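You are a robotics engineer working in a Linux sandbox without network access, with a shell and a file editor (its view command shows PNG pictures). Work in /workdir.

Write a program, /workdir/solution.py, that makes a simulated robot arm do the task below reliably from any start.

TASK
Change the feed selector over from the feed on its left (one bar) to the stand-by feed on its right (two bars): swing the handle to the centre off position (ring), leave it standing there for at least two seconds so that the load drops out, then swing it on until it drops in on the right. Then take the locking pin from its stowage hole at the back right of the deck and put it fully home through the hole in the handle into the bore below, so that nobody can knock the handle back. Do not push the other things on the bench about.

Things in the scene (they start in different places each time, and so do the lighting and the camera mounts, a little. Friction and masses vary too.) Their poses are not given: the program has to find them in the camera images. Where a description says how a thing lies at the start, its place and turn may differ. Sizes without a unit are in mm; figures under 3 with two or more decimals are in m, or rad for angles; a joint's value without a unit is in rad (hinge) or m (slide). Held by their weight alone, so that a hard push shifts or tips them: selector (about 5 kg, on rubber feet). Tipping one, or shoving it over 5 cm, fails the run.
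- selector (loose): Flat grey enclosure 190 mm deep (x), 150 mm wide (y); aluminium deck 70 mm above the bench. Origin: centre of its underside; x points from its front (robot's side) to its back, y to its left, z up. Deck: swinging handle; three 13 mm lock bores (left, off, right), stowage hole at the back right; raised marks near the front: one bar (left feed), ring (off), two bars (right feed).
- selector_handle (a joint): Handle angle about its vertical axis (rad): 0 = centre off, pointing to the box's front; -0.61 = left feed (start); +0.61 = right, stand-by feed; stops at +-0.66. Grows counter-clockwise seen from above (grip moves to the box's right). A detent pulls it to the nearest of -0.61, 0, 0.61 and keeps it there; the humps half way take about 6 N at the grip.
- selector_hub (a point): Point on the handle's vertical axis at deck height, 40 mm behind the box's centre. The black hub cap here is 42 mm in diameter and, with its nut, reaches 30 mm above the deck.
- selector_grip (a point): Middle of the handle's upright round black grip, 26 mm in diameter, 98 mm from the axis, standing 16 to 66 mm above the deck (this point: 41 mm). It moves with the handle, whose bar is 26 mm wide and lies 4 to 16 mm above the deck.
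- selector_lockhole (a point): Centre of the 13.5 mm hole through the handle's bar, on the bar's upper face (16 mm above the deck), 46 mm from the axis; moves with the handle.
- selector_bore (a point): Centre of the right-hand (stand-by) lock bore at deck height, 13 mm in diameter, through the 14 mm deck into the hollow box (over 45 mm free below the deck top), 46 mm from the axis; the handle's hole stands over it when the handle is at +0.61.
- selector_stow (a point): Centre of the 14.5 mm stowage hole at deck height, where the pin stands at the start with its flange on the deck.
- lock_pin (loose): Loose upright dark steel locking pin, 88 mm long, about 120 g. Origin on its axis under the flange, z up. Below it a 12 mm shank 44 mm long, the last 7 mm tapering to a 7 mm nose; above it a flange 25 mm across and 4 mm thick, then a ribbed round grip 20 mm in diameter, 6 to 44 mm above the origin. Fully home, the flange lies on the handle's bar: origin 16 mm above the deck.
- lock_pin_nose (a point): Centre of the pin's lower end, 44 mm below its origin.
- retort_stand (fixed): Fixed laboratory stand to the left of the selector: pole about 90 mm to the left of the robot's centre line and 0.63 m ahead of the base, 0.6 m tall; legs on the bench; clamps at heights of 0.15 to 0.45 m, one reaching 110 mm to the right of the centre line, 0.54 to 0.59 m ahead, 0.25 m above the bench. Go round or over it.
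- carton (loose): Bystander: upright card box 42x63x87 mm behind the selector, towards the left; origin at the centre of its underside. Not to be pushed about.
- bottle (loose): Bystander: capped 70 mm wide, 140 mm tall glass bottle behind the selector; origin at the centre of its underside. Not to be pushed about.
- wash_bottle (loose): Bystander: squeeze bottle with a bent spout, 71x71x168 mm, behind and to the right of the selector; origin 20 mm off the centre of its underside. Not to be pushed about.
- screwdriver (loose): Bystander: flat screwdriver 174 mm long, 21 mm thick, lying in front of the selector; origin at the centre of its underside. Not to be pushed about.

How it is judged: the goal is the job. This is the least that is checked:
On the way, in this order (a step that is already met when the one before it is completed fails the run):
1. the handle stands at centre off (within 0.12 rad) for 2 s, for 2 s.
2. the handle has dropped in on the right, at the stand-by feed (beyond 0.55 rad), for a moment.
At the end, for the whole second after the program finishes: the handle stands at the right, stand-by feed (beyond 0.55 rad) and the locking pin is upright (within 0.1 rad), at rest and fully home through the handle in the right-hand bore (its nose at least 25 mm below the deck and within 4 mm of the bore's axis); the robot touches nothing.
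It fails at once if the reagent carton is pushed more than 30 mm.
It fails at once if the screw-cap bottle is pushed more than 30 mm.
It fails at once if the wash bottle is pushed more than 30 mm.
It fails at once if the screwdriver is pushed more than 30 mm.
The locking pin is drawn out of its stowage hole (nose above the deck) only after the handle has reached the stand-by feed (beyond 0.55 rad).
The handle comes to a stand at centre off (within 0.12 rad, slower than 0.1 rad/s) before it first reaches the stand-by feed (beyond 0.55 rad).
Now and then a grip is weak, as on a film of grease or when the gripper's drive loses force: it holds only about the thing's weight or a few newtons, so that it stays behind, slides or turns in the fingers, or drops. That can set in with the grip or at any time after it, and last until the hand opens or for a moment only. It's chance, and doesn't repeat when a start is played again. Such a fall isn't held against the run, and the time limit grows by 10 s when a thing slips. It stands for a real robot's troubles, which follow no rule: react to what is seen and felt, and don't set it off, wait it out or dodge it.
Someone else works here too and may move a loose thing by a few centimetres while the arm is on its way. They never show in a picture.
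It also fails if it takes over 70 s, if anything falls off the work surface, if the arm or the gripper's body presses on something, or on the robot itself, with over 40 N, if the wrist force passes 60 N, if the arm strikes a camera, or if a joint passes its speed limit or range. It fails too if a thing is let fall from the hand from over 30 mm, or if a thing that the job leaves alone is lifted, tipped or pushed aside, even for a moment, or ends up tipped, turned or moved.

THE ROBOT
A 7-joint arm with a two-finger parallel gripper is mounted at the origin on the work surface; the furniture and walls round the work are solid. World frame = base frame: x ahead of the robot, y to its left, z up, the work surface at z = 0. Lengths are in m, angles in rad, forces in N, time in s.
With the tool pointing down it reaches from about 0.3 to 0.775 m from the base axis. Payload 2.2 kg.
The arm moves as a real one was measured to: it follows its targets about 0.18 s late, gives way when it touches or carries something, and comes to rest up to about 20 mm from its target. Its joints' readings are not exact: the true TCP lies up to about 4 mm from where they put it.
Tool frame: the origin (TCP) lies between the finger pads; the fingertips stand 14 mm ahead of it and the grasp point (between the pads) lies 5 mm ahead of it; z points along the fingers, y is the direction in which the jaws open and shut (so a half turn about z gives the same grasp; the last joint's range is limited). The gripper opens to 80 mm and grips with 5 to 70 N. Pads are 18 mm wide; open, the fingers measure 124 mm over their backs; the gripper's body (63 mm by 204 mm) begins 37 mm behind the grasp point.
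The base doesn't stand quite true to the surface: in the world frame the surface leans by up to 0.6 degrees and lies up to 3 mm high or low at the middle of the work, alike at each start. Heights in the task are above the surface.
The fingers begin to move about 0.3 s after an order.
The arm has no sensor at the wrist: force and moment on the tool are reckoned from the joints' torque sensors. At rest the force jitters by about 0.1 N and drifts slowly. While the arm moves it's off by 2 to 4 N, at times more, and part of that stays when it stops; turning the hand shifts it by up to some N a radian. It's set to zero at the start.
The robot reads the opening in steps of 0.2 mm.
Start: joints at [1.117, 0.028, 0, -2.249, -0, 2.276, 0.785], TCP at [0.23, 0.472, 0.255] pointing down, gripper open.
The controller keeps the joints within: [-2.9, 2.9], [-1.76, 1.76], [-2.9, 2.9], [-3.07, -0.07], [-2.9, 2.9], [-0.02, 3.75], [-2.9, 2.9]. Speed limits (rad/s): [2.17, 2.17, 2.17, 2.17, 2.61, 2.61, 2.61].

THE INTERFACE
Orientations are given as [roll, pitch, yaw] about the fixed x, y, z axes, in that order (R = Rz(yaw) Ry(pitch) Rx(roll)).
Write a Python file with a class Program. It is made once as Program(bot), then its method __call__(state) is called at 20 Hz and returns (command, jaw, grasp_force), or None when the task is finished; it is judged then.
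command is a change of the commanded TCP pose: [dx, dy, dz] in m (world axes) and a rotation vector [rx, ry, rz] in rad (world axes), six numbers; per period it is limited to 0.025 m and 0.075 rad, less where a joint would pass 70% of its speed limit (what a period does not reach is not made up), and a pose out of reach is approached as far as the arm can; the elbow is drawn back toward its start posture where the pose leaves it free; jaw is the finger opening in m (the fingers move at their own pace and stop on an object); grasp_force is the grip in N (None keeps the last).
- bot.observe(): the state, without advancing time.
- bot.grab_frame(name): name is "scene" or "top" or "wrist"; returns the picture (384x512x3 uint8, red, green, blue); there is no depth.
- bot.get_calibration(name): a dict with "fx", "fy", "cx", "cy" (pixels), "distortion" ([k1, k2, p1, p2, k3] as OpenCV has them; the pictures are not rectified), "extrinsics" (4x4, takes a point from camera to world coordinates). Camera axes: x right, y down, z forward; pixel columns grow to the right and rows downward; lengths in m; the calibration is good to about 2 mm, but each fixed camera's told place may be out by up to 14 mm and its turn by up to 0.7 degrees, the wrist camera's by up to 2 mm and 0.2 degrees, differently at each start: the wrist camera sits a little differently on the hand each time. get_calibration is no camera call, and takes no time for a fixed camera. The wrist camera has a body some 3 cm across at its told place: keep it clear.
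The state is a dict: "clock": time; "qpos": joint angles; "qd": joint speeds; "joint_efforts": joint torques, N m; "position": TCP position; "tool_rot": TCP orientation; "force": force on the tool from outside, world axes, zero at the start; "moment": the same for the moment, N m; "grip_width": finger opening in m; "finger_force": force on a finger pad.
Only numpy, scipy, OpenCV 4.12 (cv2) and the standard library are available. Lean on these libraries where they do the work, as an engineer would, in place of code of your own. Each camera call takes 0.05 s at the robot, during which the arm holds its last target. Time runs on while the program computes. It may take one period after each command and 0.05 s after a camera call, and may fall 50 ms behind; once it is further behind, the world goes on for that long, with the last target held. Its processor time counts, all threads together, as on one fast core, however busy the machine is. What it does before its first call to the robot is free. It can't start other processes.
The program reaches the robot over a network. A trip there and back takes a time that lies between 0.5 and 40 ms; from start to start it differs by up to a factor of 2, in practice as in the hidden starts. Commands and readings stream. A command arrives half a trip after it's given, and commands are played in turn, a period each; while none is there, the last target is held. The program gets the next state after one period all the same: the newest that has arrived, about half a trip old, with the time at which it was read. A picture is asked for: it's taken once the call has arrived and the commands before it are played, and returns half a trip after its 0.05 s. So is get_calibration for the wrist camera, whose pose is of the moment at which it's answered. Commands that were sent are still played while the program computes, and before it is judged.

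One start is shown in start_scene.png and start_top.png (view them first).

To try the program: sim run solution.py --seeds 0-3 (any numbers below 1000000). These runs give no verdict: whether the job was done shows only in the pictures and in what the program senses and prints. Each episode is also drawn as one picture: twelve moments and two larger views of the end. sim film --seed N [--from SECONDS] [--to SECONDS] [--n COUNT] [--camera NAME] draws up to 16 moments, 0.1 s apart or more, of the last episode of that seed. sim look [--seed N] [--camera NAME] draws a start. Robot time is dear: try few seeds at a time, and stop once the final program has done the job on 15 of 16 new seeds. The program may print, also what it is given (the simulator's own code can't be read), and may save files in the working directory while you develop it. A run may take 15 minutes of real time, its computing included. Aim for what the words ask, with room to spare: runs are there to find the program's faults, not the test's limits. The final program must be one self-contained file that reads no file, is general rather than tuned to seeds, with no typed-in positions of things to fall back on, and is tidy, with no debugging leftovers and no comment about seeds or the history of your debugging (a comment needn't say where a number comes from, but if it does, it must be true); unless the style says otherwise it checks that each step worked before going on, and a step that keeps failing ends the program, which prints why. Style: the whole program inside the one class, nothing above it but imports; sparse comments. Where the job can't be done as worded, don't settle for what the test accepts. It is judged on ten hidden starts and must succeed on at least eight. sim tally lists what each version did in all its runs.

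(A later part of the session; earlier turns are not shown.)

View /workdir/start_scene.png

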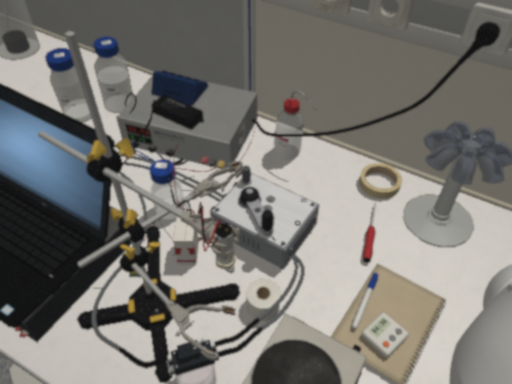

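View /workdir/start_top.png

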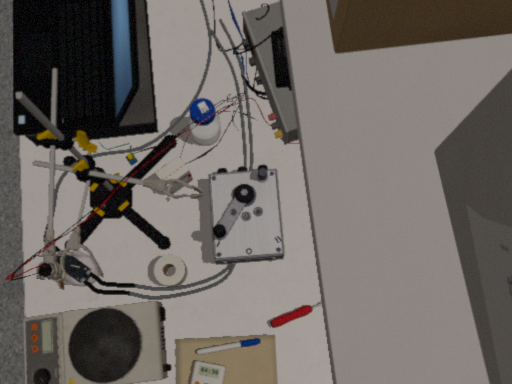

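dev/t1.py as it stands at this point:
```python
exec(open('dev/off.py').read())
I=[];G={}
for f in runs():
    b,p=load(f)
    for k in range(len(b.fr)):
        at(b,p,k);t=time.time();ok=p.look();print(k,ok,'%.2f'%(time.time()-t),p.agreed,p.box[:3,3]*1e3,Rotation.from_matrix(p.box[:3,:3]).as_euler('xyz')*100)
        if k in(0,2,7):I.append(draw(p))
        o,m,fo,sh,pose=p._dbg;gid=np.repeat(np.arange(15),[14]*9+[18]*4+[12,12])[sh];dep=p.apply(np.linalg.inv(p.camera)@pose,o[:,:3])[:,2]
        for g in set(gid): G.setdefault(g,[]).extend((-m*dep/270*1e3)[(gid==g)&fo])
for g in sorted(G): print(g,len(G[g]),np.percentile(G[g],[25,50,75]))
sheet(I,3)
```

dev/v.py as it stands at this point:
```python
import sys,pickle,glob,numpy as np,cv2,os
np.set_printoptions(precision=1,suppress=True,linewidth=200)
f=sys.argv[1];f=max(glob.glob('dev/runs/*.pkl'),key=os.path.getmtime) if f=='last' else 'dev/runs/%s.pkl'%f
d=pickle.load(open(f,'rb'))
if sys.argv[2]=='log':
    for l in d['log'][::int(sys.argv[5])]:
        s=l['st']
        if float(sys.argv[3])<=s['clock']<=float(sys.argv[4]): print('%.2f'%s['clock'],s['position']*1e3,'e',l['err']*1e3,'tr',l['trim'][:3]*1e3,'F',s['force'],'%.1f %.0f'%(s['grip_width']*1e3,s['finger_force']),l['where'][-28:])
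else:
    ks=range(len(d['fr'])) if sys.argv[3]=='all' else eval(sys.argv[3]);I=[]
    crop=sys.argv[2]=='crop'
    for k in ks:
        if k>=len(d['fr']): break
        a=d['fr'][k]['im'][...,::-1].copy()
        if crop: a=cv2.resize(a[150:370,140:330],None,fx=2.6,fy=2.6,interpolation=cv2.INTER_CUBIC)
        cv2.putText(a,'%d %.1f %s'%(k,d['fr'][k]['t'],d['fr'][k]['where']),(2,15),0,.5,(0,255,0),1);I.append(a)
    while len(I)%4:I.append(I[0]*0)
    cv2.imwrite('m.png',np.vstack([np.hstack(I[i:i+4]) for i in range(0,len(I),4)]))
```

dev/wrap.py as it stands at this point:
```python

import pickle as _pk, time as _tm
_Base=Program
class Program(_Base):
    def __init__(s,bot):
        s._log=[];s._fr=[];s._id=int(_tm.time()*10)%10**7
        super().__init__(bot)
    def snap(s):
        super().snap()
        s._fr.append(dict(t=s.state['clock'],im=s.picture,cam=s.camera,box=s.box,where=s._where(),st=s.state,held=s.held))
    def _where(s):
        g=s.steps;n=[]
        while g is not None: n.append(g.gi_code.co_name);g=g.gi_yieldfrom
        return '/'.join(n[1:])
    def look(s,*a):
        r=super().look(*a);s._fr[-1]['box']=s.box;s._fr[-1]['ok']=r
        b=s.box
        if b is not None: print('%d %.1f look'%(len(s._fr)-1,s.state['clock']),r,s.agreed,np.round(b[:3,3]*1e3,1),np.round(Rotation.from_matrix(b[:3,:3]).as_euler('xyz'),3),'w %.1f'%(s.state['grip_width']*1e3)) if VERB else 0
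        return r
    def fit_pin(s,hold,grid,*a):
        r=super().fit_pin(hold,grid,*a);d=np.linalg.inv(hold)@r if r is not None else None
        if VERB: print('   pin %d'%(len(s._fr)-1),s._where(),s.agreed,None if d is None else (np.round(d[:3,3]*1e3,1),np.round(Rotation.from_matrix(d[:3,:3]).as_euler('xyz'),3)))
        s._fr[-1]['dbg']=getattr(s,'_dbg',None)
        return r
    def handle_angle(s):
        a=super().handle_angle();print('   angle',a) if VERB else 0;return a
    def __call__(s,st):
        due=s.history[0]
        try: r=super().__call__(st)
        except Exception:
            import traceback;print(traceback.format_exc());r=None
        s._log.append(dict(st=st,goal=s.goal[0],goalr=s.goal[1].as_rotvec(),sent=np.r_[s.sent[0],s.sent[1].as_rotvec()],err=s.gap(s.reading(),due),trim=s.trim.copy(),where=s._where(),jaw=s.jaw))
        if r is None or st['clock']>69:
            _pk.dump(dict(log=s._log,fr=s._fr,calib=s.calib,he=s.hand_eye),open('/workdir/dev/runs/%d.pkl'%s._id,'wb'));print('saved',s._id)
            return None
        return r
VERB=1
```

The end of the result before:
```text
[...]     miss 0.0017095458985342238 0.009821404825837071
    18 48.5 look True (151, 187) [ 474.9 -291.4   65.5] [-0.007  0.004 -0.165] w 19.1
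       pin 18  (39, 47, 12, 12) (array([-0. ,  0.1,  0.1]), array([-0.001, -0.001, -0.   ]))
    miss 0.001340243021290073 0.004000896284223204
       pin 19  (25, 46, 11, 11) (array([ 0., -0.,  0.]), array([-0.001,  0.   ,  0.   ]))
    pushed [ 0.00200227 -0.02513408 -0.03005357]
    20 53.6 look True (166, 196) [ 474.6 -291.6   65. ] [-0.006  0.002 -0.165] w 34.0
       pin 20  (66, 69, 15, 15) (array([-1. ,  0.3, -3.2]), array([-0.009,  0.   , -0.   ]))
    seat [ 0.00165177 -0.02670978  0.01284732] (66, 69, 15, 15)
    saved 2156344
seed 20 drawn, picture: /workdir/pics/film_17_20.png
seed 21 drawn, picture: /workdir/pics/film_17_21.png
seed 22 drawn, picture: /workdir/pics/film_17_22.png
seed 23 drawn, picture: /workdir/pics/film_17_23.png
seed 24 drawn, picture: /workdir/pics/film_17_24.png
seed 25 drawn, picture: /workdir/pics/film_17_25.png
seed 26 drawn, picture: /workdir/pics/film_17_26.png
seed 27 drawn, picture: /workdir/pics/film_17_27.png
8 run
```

```bash
cd /workdir && sed -n 320,532p solution.py
```

View /workdir/pics/film_17_22.png

```text
        crossing = eye + rays * share[..., None]
        hidden = ((share < 1) & (crossing[..., 2] < 0.017)
                  & (np.abs(crossing[..., 1]) > self.state["grip_width"] / 2 - 0.003))
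        return ((pixels > 5) & (pixels < [506, 346])).all(-1) & ~hidden

    def normals(self, pose, outline):
        pixels = self.project(pose, outline[:, :3])
        along = self.project(pose, outline[:, :3] + 1e-4 * outline[:, 3:]) - pixels
        return pixels, along[..., ::-1] * [-1, 1] / np.linalg.norm(along, axis=-1, keepdims=True)

    def edge_strength(self, pixels, normals):
        """Rise in brightness across an outline, relative to the local brightness."""
        slope = self.sample(pixels.reshape(-1, pixels.shape[-2], 2), self.slope)
        return (slope.reshape(pixels.shape) * normals).sum(-1)

    def edge_scores(self, poses, outline):
        """How well the outline lies on the picture's edges, for each of many poses."""
        pixels, normals = self.normals(poses, outline)
        strength = np.clip(self.edge_strength(pixels, normals), -0.03, 0.07)
        return (strength * self.in_view(poses, outline[:, :3])).sum(1)

    def fit_outline(self, pose_of, outline_of, x, expected, spread):
        """Fit pose parameters x to the picture's edges; returns x and, per point, whether it is in view and agrees."""
        for reach in (4.0, 2.5, 2.0):
            outline = outline_of(pose_of(x))
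            shown = self.in_view(pose_of(x), outline[:, :3])
            if shown.sum() < 12:
                return x, shown, shown & False
            outline = outline[shown]
            pixels, normals = self.normals(pose_of(x), outline)
            offsets = np.arange(-reach, reach + 0.1, 0.5)
            probes = pixels[:, None] + offsets[:, None] * normals[:, None]
            rise = (self.sample(probes, self.gradient) * normals[:, None]).sum(-1)
            peak = rise.argmax(1)
            rows = np.arange(len(peak))
            found = (peak > 0) & (peak < len(offsets) - 1)
            found &= self.edge_strength(probes, normals[:, None])[rows, peak] > 0.018
            peak = np.clip(peak, 1, len(offsets) - 2)
            a, b, c = (rise[rows, peak + k] for k in (-1, 0, 1))
            shift = offsets[peak] + 0.25 * (a - c) / np.minimum(a - 2 * b + c, -1e-6)

            def misses(x):
                return ((self.project(pose_of(x), outline[:, :3]) - pixels) * normals).sum(1) - shift

            def residuals(x):
                miss = misses(x)[found] / 0.6
                return np.r_[0.6 * np.sign(miss) * np.sqrt(np.log1p(miss ** 2)), (x - expected) / spread]

            x = least_squares(residuals, x, method="lm", x_scale=spread, xtol=1e-4, ftol=1e-3).x
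        self._dbg = outline, misses(x), found, shown, pose_of(x)
        agree = shown.copy()
        agree[shown] = found & (np.abs(misses(x)) < 1.0)
        return x, shown, agree

    def placed(self, x):
        return self.matrix(x[..., :3], Rotation.from_euler("xyz", x[..., 3:]))

    def fit_selector(self, guess):
        """Refine the selector's pose on its edges; None unless enough of them agree."""
        x = np.r_[guess[:3, 3], Rotation.from_matrix(guess[:3, :3]).as_euler("xyz")]
        trials = np.tile(x, (17 * 17 * 3, 1))
        trials[:, :3] += np.mgrid[-8:9, -8:9, -1:2].reshape(3, -1).T * [0.0013, 0.0013, 0.003]
        x = trials[self.edge_scores(self.placed(trials), self.selector_outline(guess)).argmax()]
        x, shown, agree = self.fit_outline(self.placed, self.selector_outline, x, x * [1, 1, 1, 0, 0, 1],
                                           np.array([0.01, 0.01, 0.004, 0.008, 0.008, 0.02]))
        self.agreed = int(agree.sum()), int(shown.sum())
        return self.placed(x) if agree.sum() >= max(30, 0.5 * shown.sum()) else None

    def pin_outline(self, pose, with_shank):
        """The pin's outline as seen from above; the first 15 points are the grip's edge on the flange."""
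        eye = self.apply(np.linalg.inv(pose), self.camera[:3, 3])
        near, reach = np.arctan2(eye[1], eye[0]), np.hypot(*eye[:2])
        fan = near + np.linspace(-1.15, 1.15, 15)

        def sides(radius, low, high, count):
            angles = near + np.array([1, -1]) * np.arccos(min(radius / reach, 1))
            (x1, x2), (y1, y2) = radius * np.cos(angles), radius * np.sin(angles)
            return [self.line([x1, y1, low], [x1, y1, high], count),
                    self.line([x2, y2, high], [x2, y2, low], count)]

        parts = [self.arc([0, 0, 0.006], 0.0091, fan), self.arc([0, 0, 0.0005], 0.0124, fan),
                 self.arc([0, 0, 0.044], 0.0091, fan + np.pi), *sides(0.0101, 0.008, 0.041, 12)]
        if with_shank:
            shank = np.vstack([self.arc([0, 0, -0.037], 0.0059, fan[[0, 2, -3, -1]]),
                               self.arc([0, 0, -0.044], 0.0035, fan[4:-4]), *sides(0.0059, -0.036, -0.02, 6)])
            at_flange = shank[:, :2] + (eye[:2] - shank[:, :2]) * shank[:, 2:3] / (shank[:, 2:3] - eye[2])
            parts.append(shank[np.linalg.norm(at_flange, axis=1) > 0.014])
        return np.vstack(parts)

    def fit_pin(self, hold, grid, spread, with_shank=False):
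        """Search and fit the pin about hold, the pose of the place on it where the pads belong."""
        def pose_of(x):
            return hold @ self.placed(x) @ self.shift(-self.PIN_HOLD * self.UP)

        def outline_of(pose):
            return self.pin_outline(pose, with_shank)

        trials = np.array(list(itertools.product(*grid)), float)
        scores = self.edge_scores(pose_of(trials), outline_of(pose_of(np.zeros(6))))
        x = trials[(scores - 1.5 * np.abs(trials[:, 4])).argmax()]
        x, shown, agree = self.fit_outline(pose_of, outline_of, x, x, np.array(spread))
        self.agreed = int(agree.sum()), int(shown.sum()), int(agree[:15].sum()), int(shown[:15].sum())
        part, share = (slice(15), 0.7) if with_shank else (slice(None), 0.55)
        if agree[part].sum() >= max(6, share * shown[part].sum()):
            return hold @ self.placed(x)

    def standing_pin(self, origin, across, heights=(0,)):
        """Origin of a pin standing near origin, in the selector's frame; None if there is none."""
        steps = np.arange(-across, across + 1e-4, 0.001)
        spread = [0.01, 0.01, 0.0007] if len(heights) == 1 else [0.001, 0.001, 0.01]
        hold = self.fit_pin(self.box @ self.shift(origin + self.PIN_HOLD * self.UP),
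                            (steps, steps, heights, [0], [0], [0]), spread + [0.015, 0.015, 0.001])
        if hold is not None:
            return self.apply(np.linalg.inv(self.box) @ hold, -self.PIN_HOLD * self.UP)

    def holding(self):
        return 0.015 < self.state["grip_width"] < 0.026

    def check_hold(self):
        """Update how the pin sits in the fingers from the last picture; False if it is not seen there."""
        if not self.holding():
            return False
        spread = [0.0005, 0.002, 0.002, 0.008, 0.012, 0.001]
        near = ([0], np.arange(-0.003, 0.0031, 0.001), [0], [0], [0], [0])
        far = ([0], [-0.001, 0, 0.001], np.arange(-0.03, 0.01, 0.0015), [0], np.arange(-0.3, 0.31, 0.025), [0])
        for grid in (near, far):
            hold = self.fit_pin(self.hand @ self.held, grid, spread, True)
            if hold is not None:
                self.held = np.linalg.inv(self.hand) @ hold
                return True
        return False

    def look(self):
        """Take a picture and update the selector's pose; False if it is not made out."""
        self.snap()
        box = None if self.box is None else self.fit_selector(self.box)
        if box is None:
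            box = self.fit_selector(self.search_selector())
        if box is not None:
            self.box = box
        return box is not None

    def on_handle(self, angle, arm, height):
        return self.HUB + [-arm * np.cos(angle), -arm * np.sin(angle), height]

    def handle_angle(self):
        """Handle angle in the last picture, from its hole and black grip; None if unclear."""
        angles = np.arange(-0.7, 0.71, 0.05)
        grips = np.array([[self.on_handle(a + side, self.GRIP_ARM, height) for side in (-0.08, 0, 0.08)
                           for height in (0.03, 0.045, 0.06)] for a in angles])
        shade = self.sample(self.project(self.box, grips), self.shade).mean(1)
        best = 0.6, None
        for angle in angles[shade < shade.min() + 0.15]:
            hole, score = self.spot(self.box, self.on_handle(angle, self.HOLE_ARM, self.BAR_TOP),
                                    self.HOLE, 0.004)
            arm = (self.HUB - hole)[:2]
            if score > best[0] and abs(np.linalg.norm(arm) - self.HOLE_ARM) < 0.003:
                best = score, np.arctan2(arm[1], arm[0])
        return best[1]

    def find_bottles(self):
        """Note where the red and the blue cap stand."""
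        hue, saturation, value = cv2.split(cv2.cvtColor(self.picture, cv2.COLOR_RGB2HSV))
        vivid = (saturation > 130) & (value > 35)
        for name, colour, height, width in (("wash", (hue < 8) | (hue > 170), 0.133, 0.028),
                                            ("glass", abs(hue - 112.0) < 12, 0.130, 0.048)):
            mask = cv2.morphologyEx(np.uint8(vivid & colour), cv2.MORPH_OPEN, np.ones((5, 5)))
            mask = cv2.morphologyEx(mask, cv2.MORPH_CLOSE, np.ones((7, 7)))
            _, _, stats, centres = cv2.connectedComponentsWithStats(mask)
            caps = []
            for area, pixel in zip(stats[1:, cv2.CC_STAT_AREA], centres[1:]):
                cap = self.back_project(pixel, height)
                depth = self.apply(np.linalg.inv(self.camera), cap)[2]
                size = np.sqrt(area) * depth / self.calib["fx"] / width
                behind = cap - self.box[:3, 3]
                right = cap[1] < -0.3
                if 0.5 < size < 1.5 and behind[0] > 0 and right == (name == "wash"):
                    caps.append((np.linalg.norm(behind), tuple(cap)))
            if caps:
                self.bottles[name] = np.array(min(caps)[1])

    # ---- clearance ----

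    def obstacles(self, with_selector):
        """Spheres as rows of x, y, z, radius, wanted clearance, weight."""
        rows = [[*p, 0.012, 0.035, 1] for x in (0.552, 0.575) for z in (0.245, 0.26)
                for p in np.linspace([x + 0.03, 0.0, z], [x, -0.10, z], 6)]
        rows += [[x, self.WALL_Y, z, 0, 0.03, 1] for x in np.arange(0.3, 0.75, 0.03) for z in (0.15, 0.22)]
        if "glass" in self.bottles:
            rows += [[*self.bottles["glass"][:2], z, r, 0.03, 1] for z, r in ((0.08, 0.037), (0.122, 0.03))]
        if "wash" in self.bottles:
            x, y, _ = self.bottles["wash"]
            rows += [[x, y, z, 0.037, 0.03, 1] for z in (0.1, 0.135)]
            rows += [[x + r * np.cos(a), y + r * np.sin(a), z, 0.004, 0.015, 0.15]
                     for a in np.arange(2.0, 3.5, 0.2) for r, z in ((0.03, 0.195), (0.06, 0.19), (0.085, 0.173))]
        if with_selector:
            parts = [(self.on_handle(self.FEED, self.GRIP_ARM, z), 0.0135) for z in (0.03, 0.043, 0.056)]
            parts += [(self.HUB + [0.014 * np.cos(a), 0.014 * np.sin(a), 0.018], 0.008)
                      for a in np.arange(0, 6.2, 0.7)]
            rows += [[*self.apply(self.box, p), r, 0.012, 0.7] for p, r in parts]
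        return np.array(rows)

    def crowding(self, poses, spheres):
        """How far the hand, at its worst, intrudes on the wanted clearances; 1 is touching."""
        positions = np.array([p for p, _ in poses])
        turns = np.array([r.as_matrix() for _, r in poses])
        local = (spheres[:, :3] - positions[:, None]) @ turns
        outside = np.abs(local[:, :, None] - self.HAND[:, 0]) - self.HAND[:, 1]
        distance = np.linalg.norm(np.maximum(outside, 0), axis=-1) + np.minimum(outside.max(-1), 0)
        short = np.maximum(1 - (distance.min(-1) - spheres[:, 3]) / spheres[:, 4], 0)
        return (short ** 2 * spheres[:, 5]).max(1)

    # ---- the job ----
```

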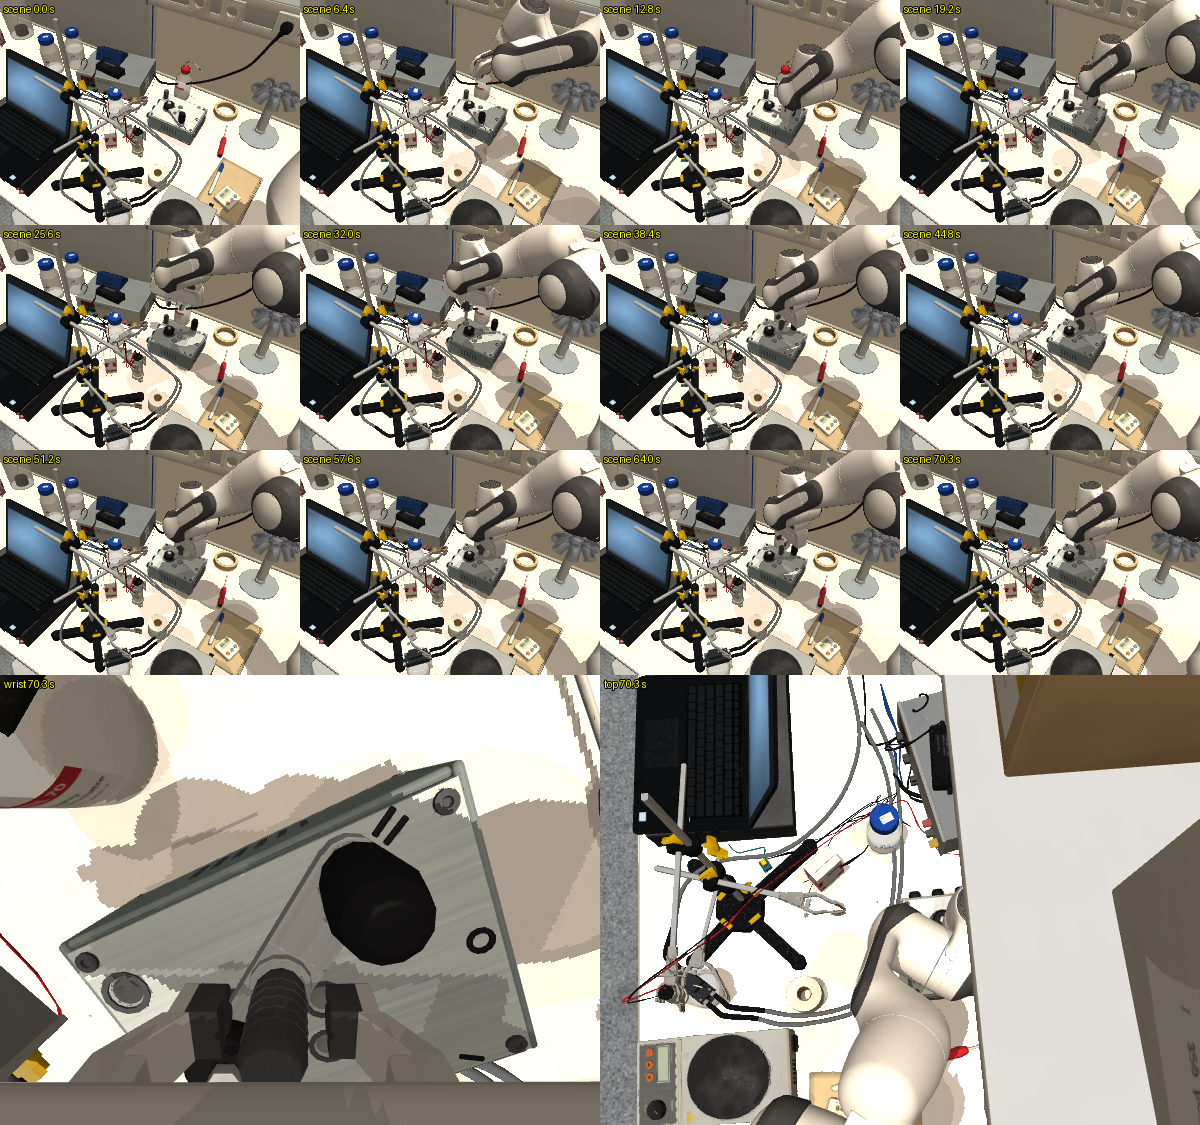

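```bash
cd /workdir && sed -i 's/s._id=int(_tm.time()\*10)%10\*\*7/s._id=int(_tm.time()*1e6)%10**9/' dev/wrap.py && ls -lt dev/runs | head -20 && cat > dev/t1.py <<'E'
exec(open('dev/off.py').read())
I=[]
for f,k in (('2155657',14),('2155657',18),('2156060',14),('2155974',15),('2156021',16),('2156344',20)):
    b,p=load('dev/runs/%s.pkl'%f);at(b,p,k);p.box=b.fr[k]['box'];p._dbg=b.fr[k]['dbg']
    im=draw(p,4,(150,330,170,310)); I.append(im)
    raw=cv2.resize(p.picture[150:330,170:310,::-1],None,fx=4,fy=4,interpolation=cv2.INTER_CUBIC)
sheet(I,3)
E
python3 dev/t1.py
```

View /workdir/m.png

```text
total 136248
-rw-r--r-- 1 agent agent 13363005 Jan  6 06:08 2156344.pkl
-rw-r--r-- 1 agent agent 10788754 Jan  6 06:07 2156021.pkl
-rw-r--r-- 1 agent agent  9544343 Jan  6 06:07 2156060.pkl
-rw-r--r-- 1 agent agent 19551483 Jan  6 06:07 2155657.pkl
-rw-r--r-- 1 agent agent 10141938 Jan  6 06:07 2155974.pkl
-rw-r--r-- 1 agent agent 10196138 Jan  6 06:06 2155658.pkl
-rw-r--r-- 1 agent agent  9567135 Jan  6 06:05 2155181.pkl
-rw-r--r-- 1 agent agent 12169134 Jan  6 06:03 2154078.pkl
-rw-r--r-- 1 agent agent 10918458 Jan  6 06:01 2152338.pkl
-rw-r--r-- 1 agent agent 10324642 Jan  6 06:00 2151840.pkl
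-rw-r--r-- 1 agent agent 12532391 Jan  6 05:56 2149601.pkl
-rw-r--r-- 1 agent agent  5185511 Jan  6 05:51 2146857.pkl
-rw-r--r-- 1 agent agent  5211389 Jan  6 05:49 2145345.pkl
```

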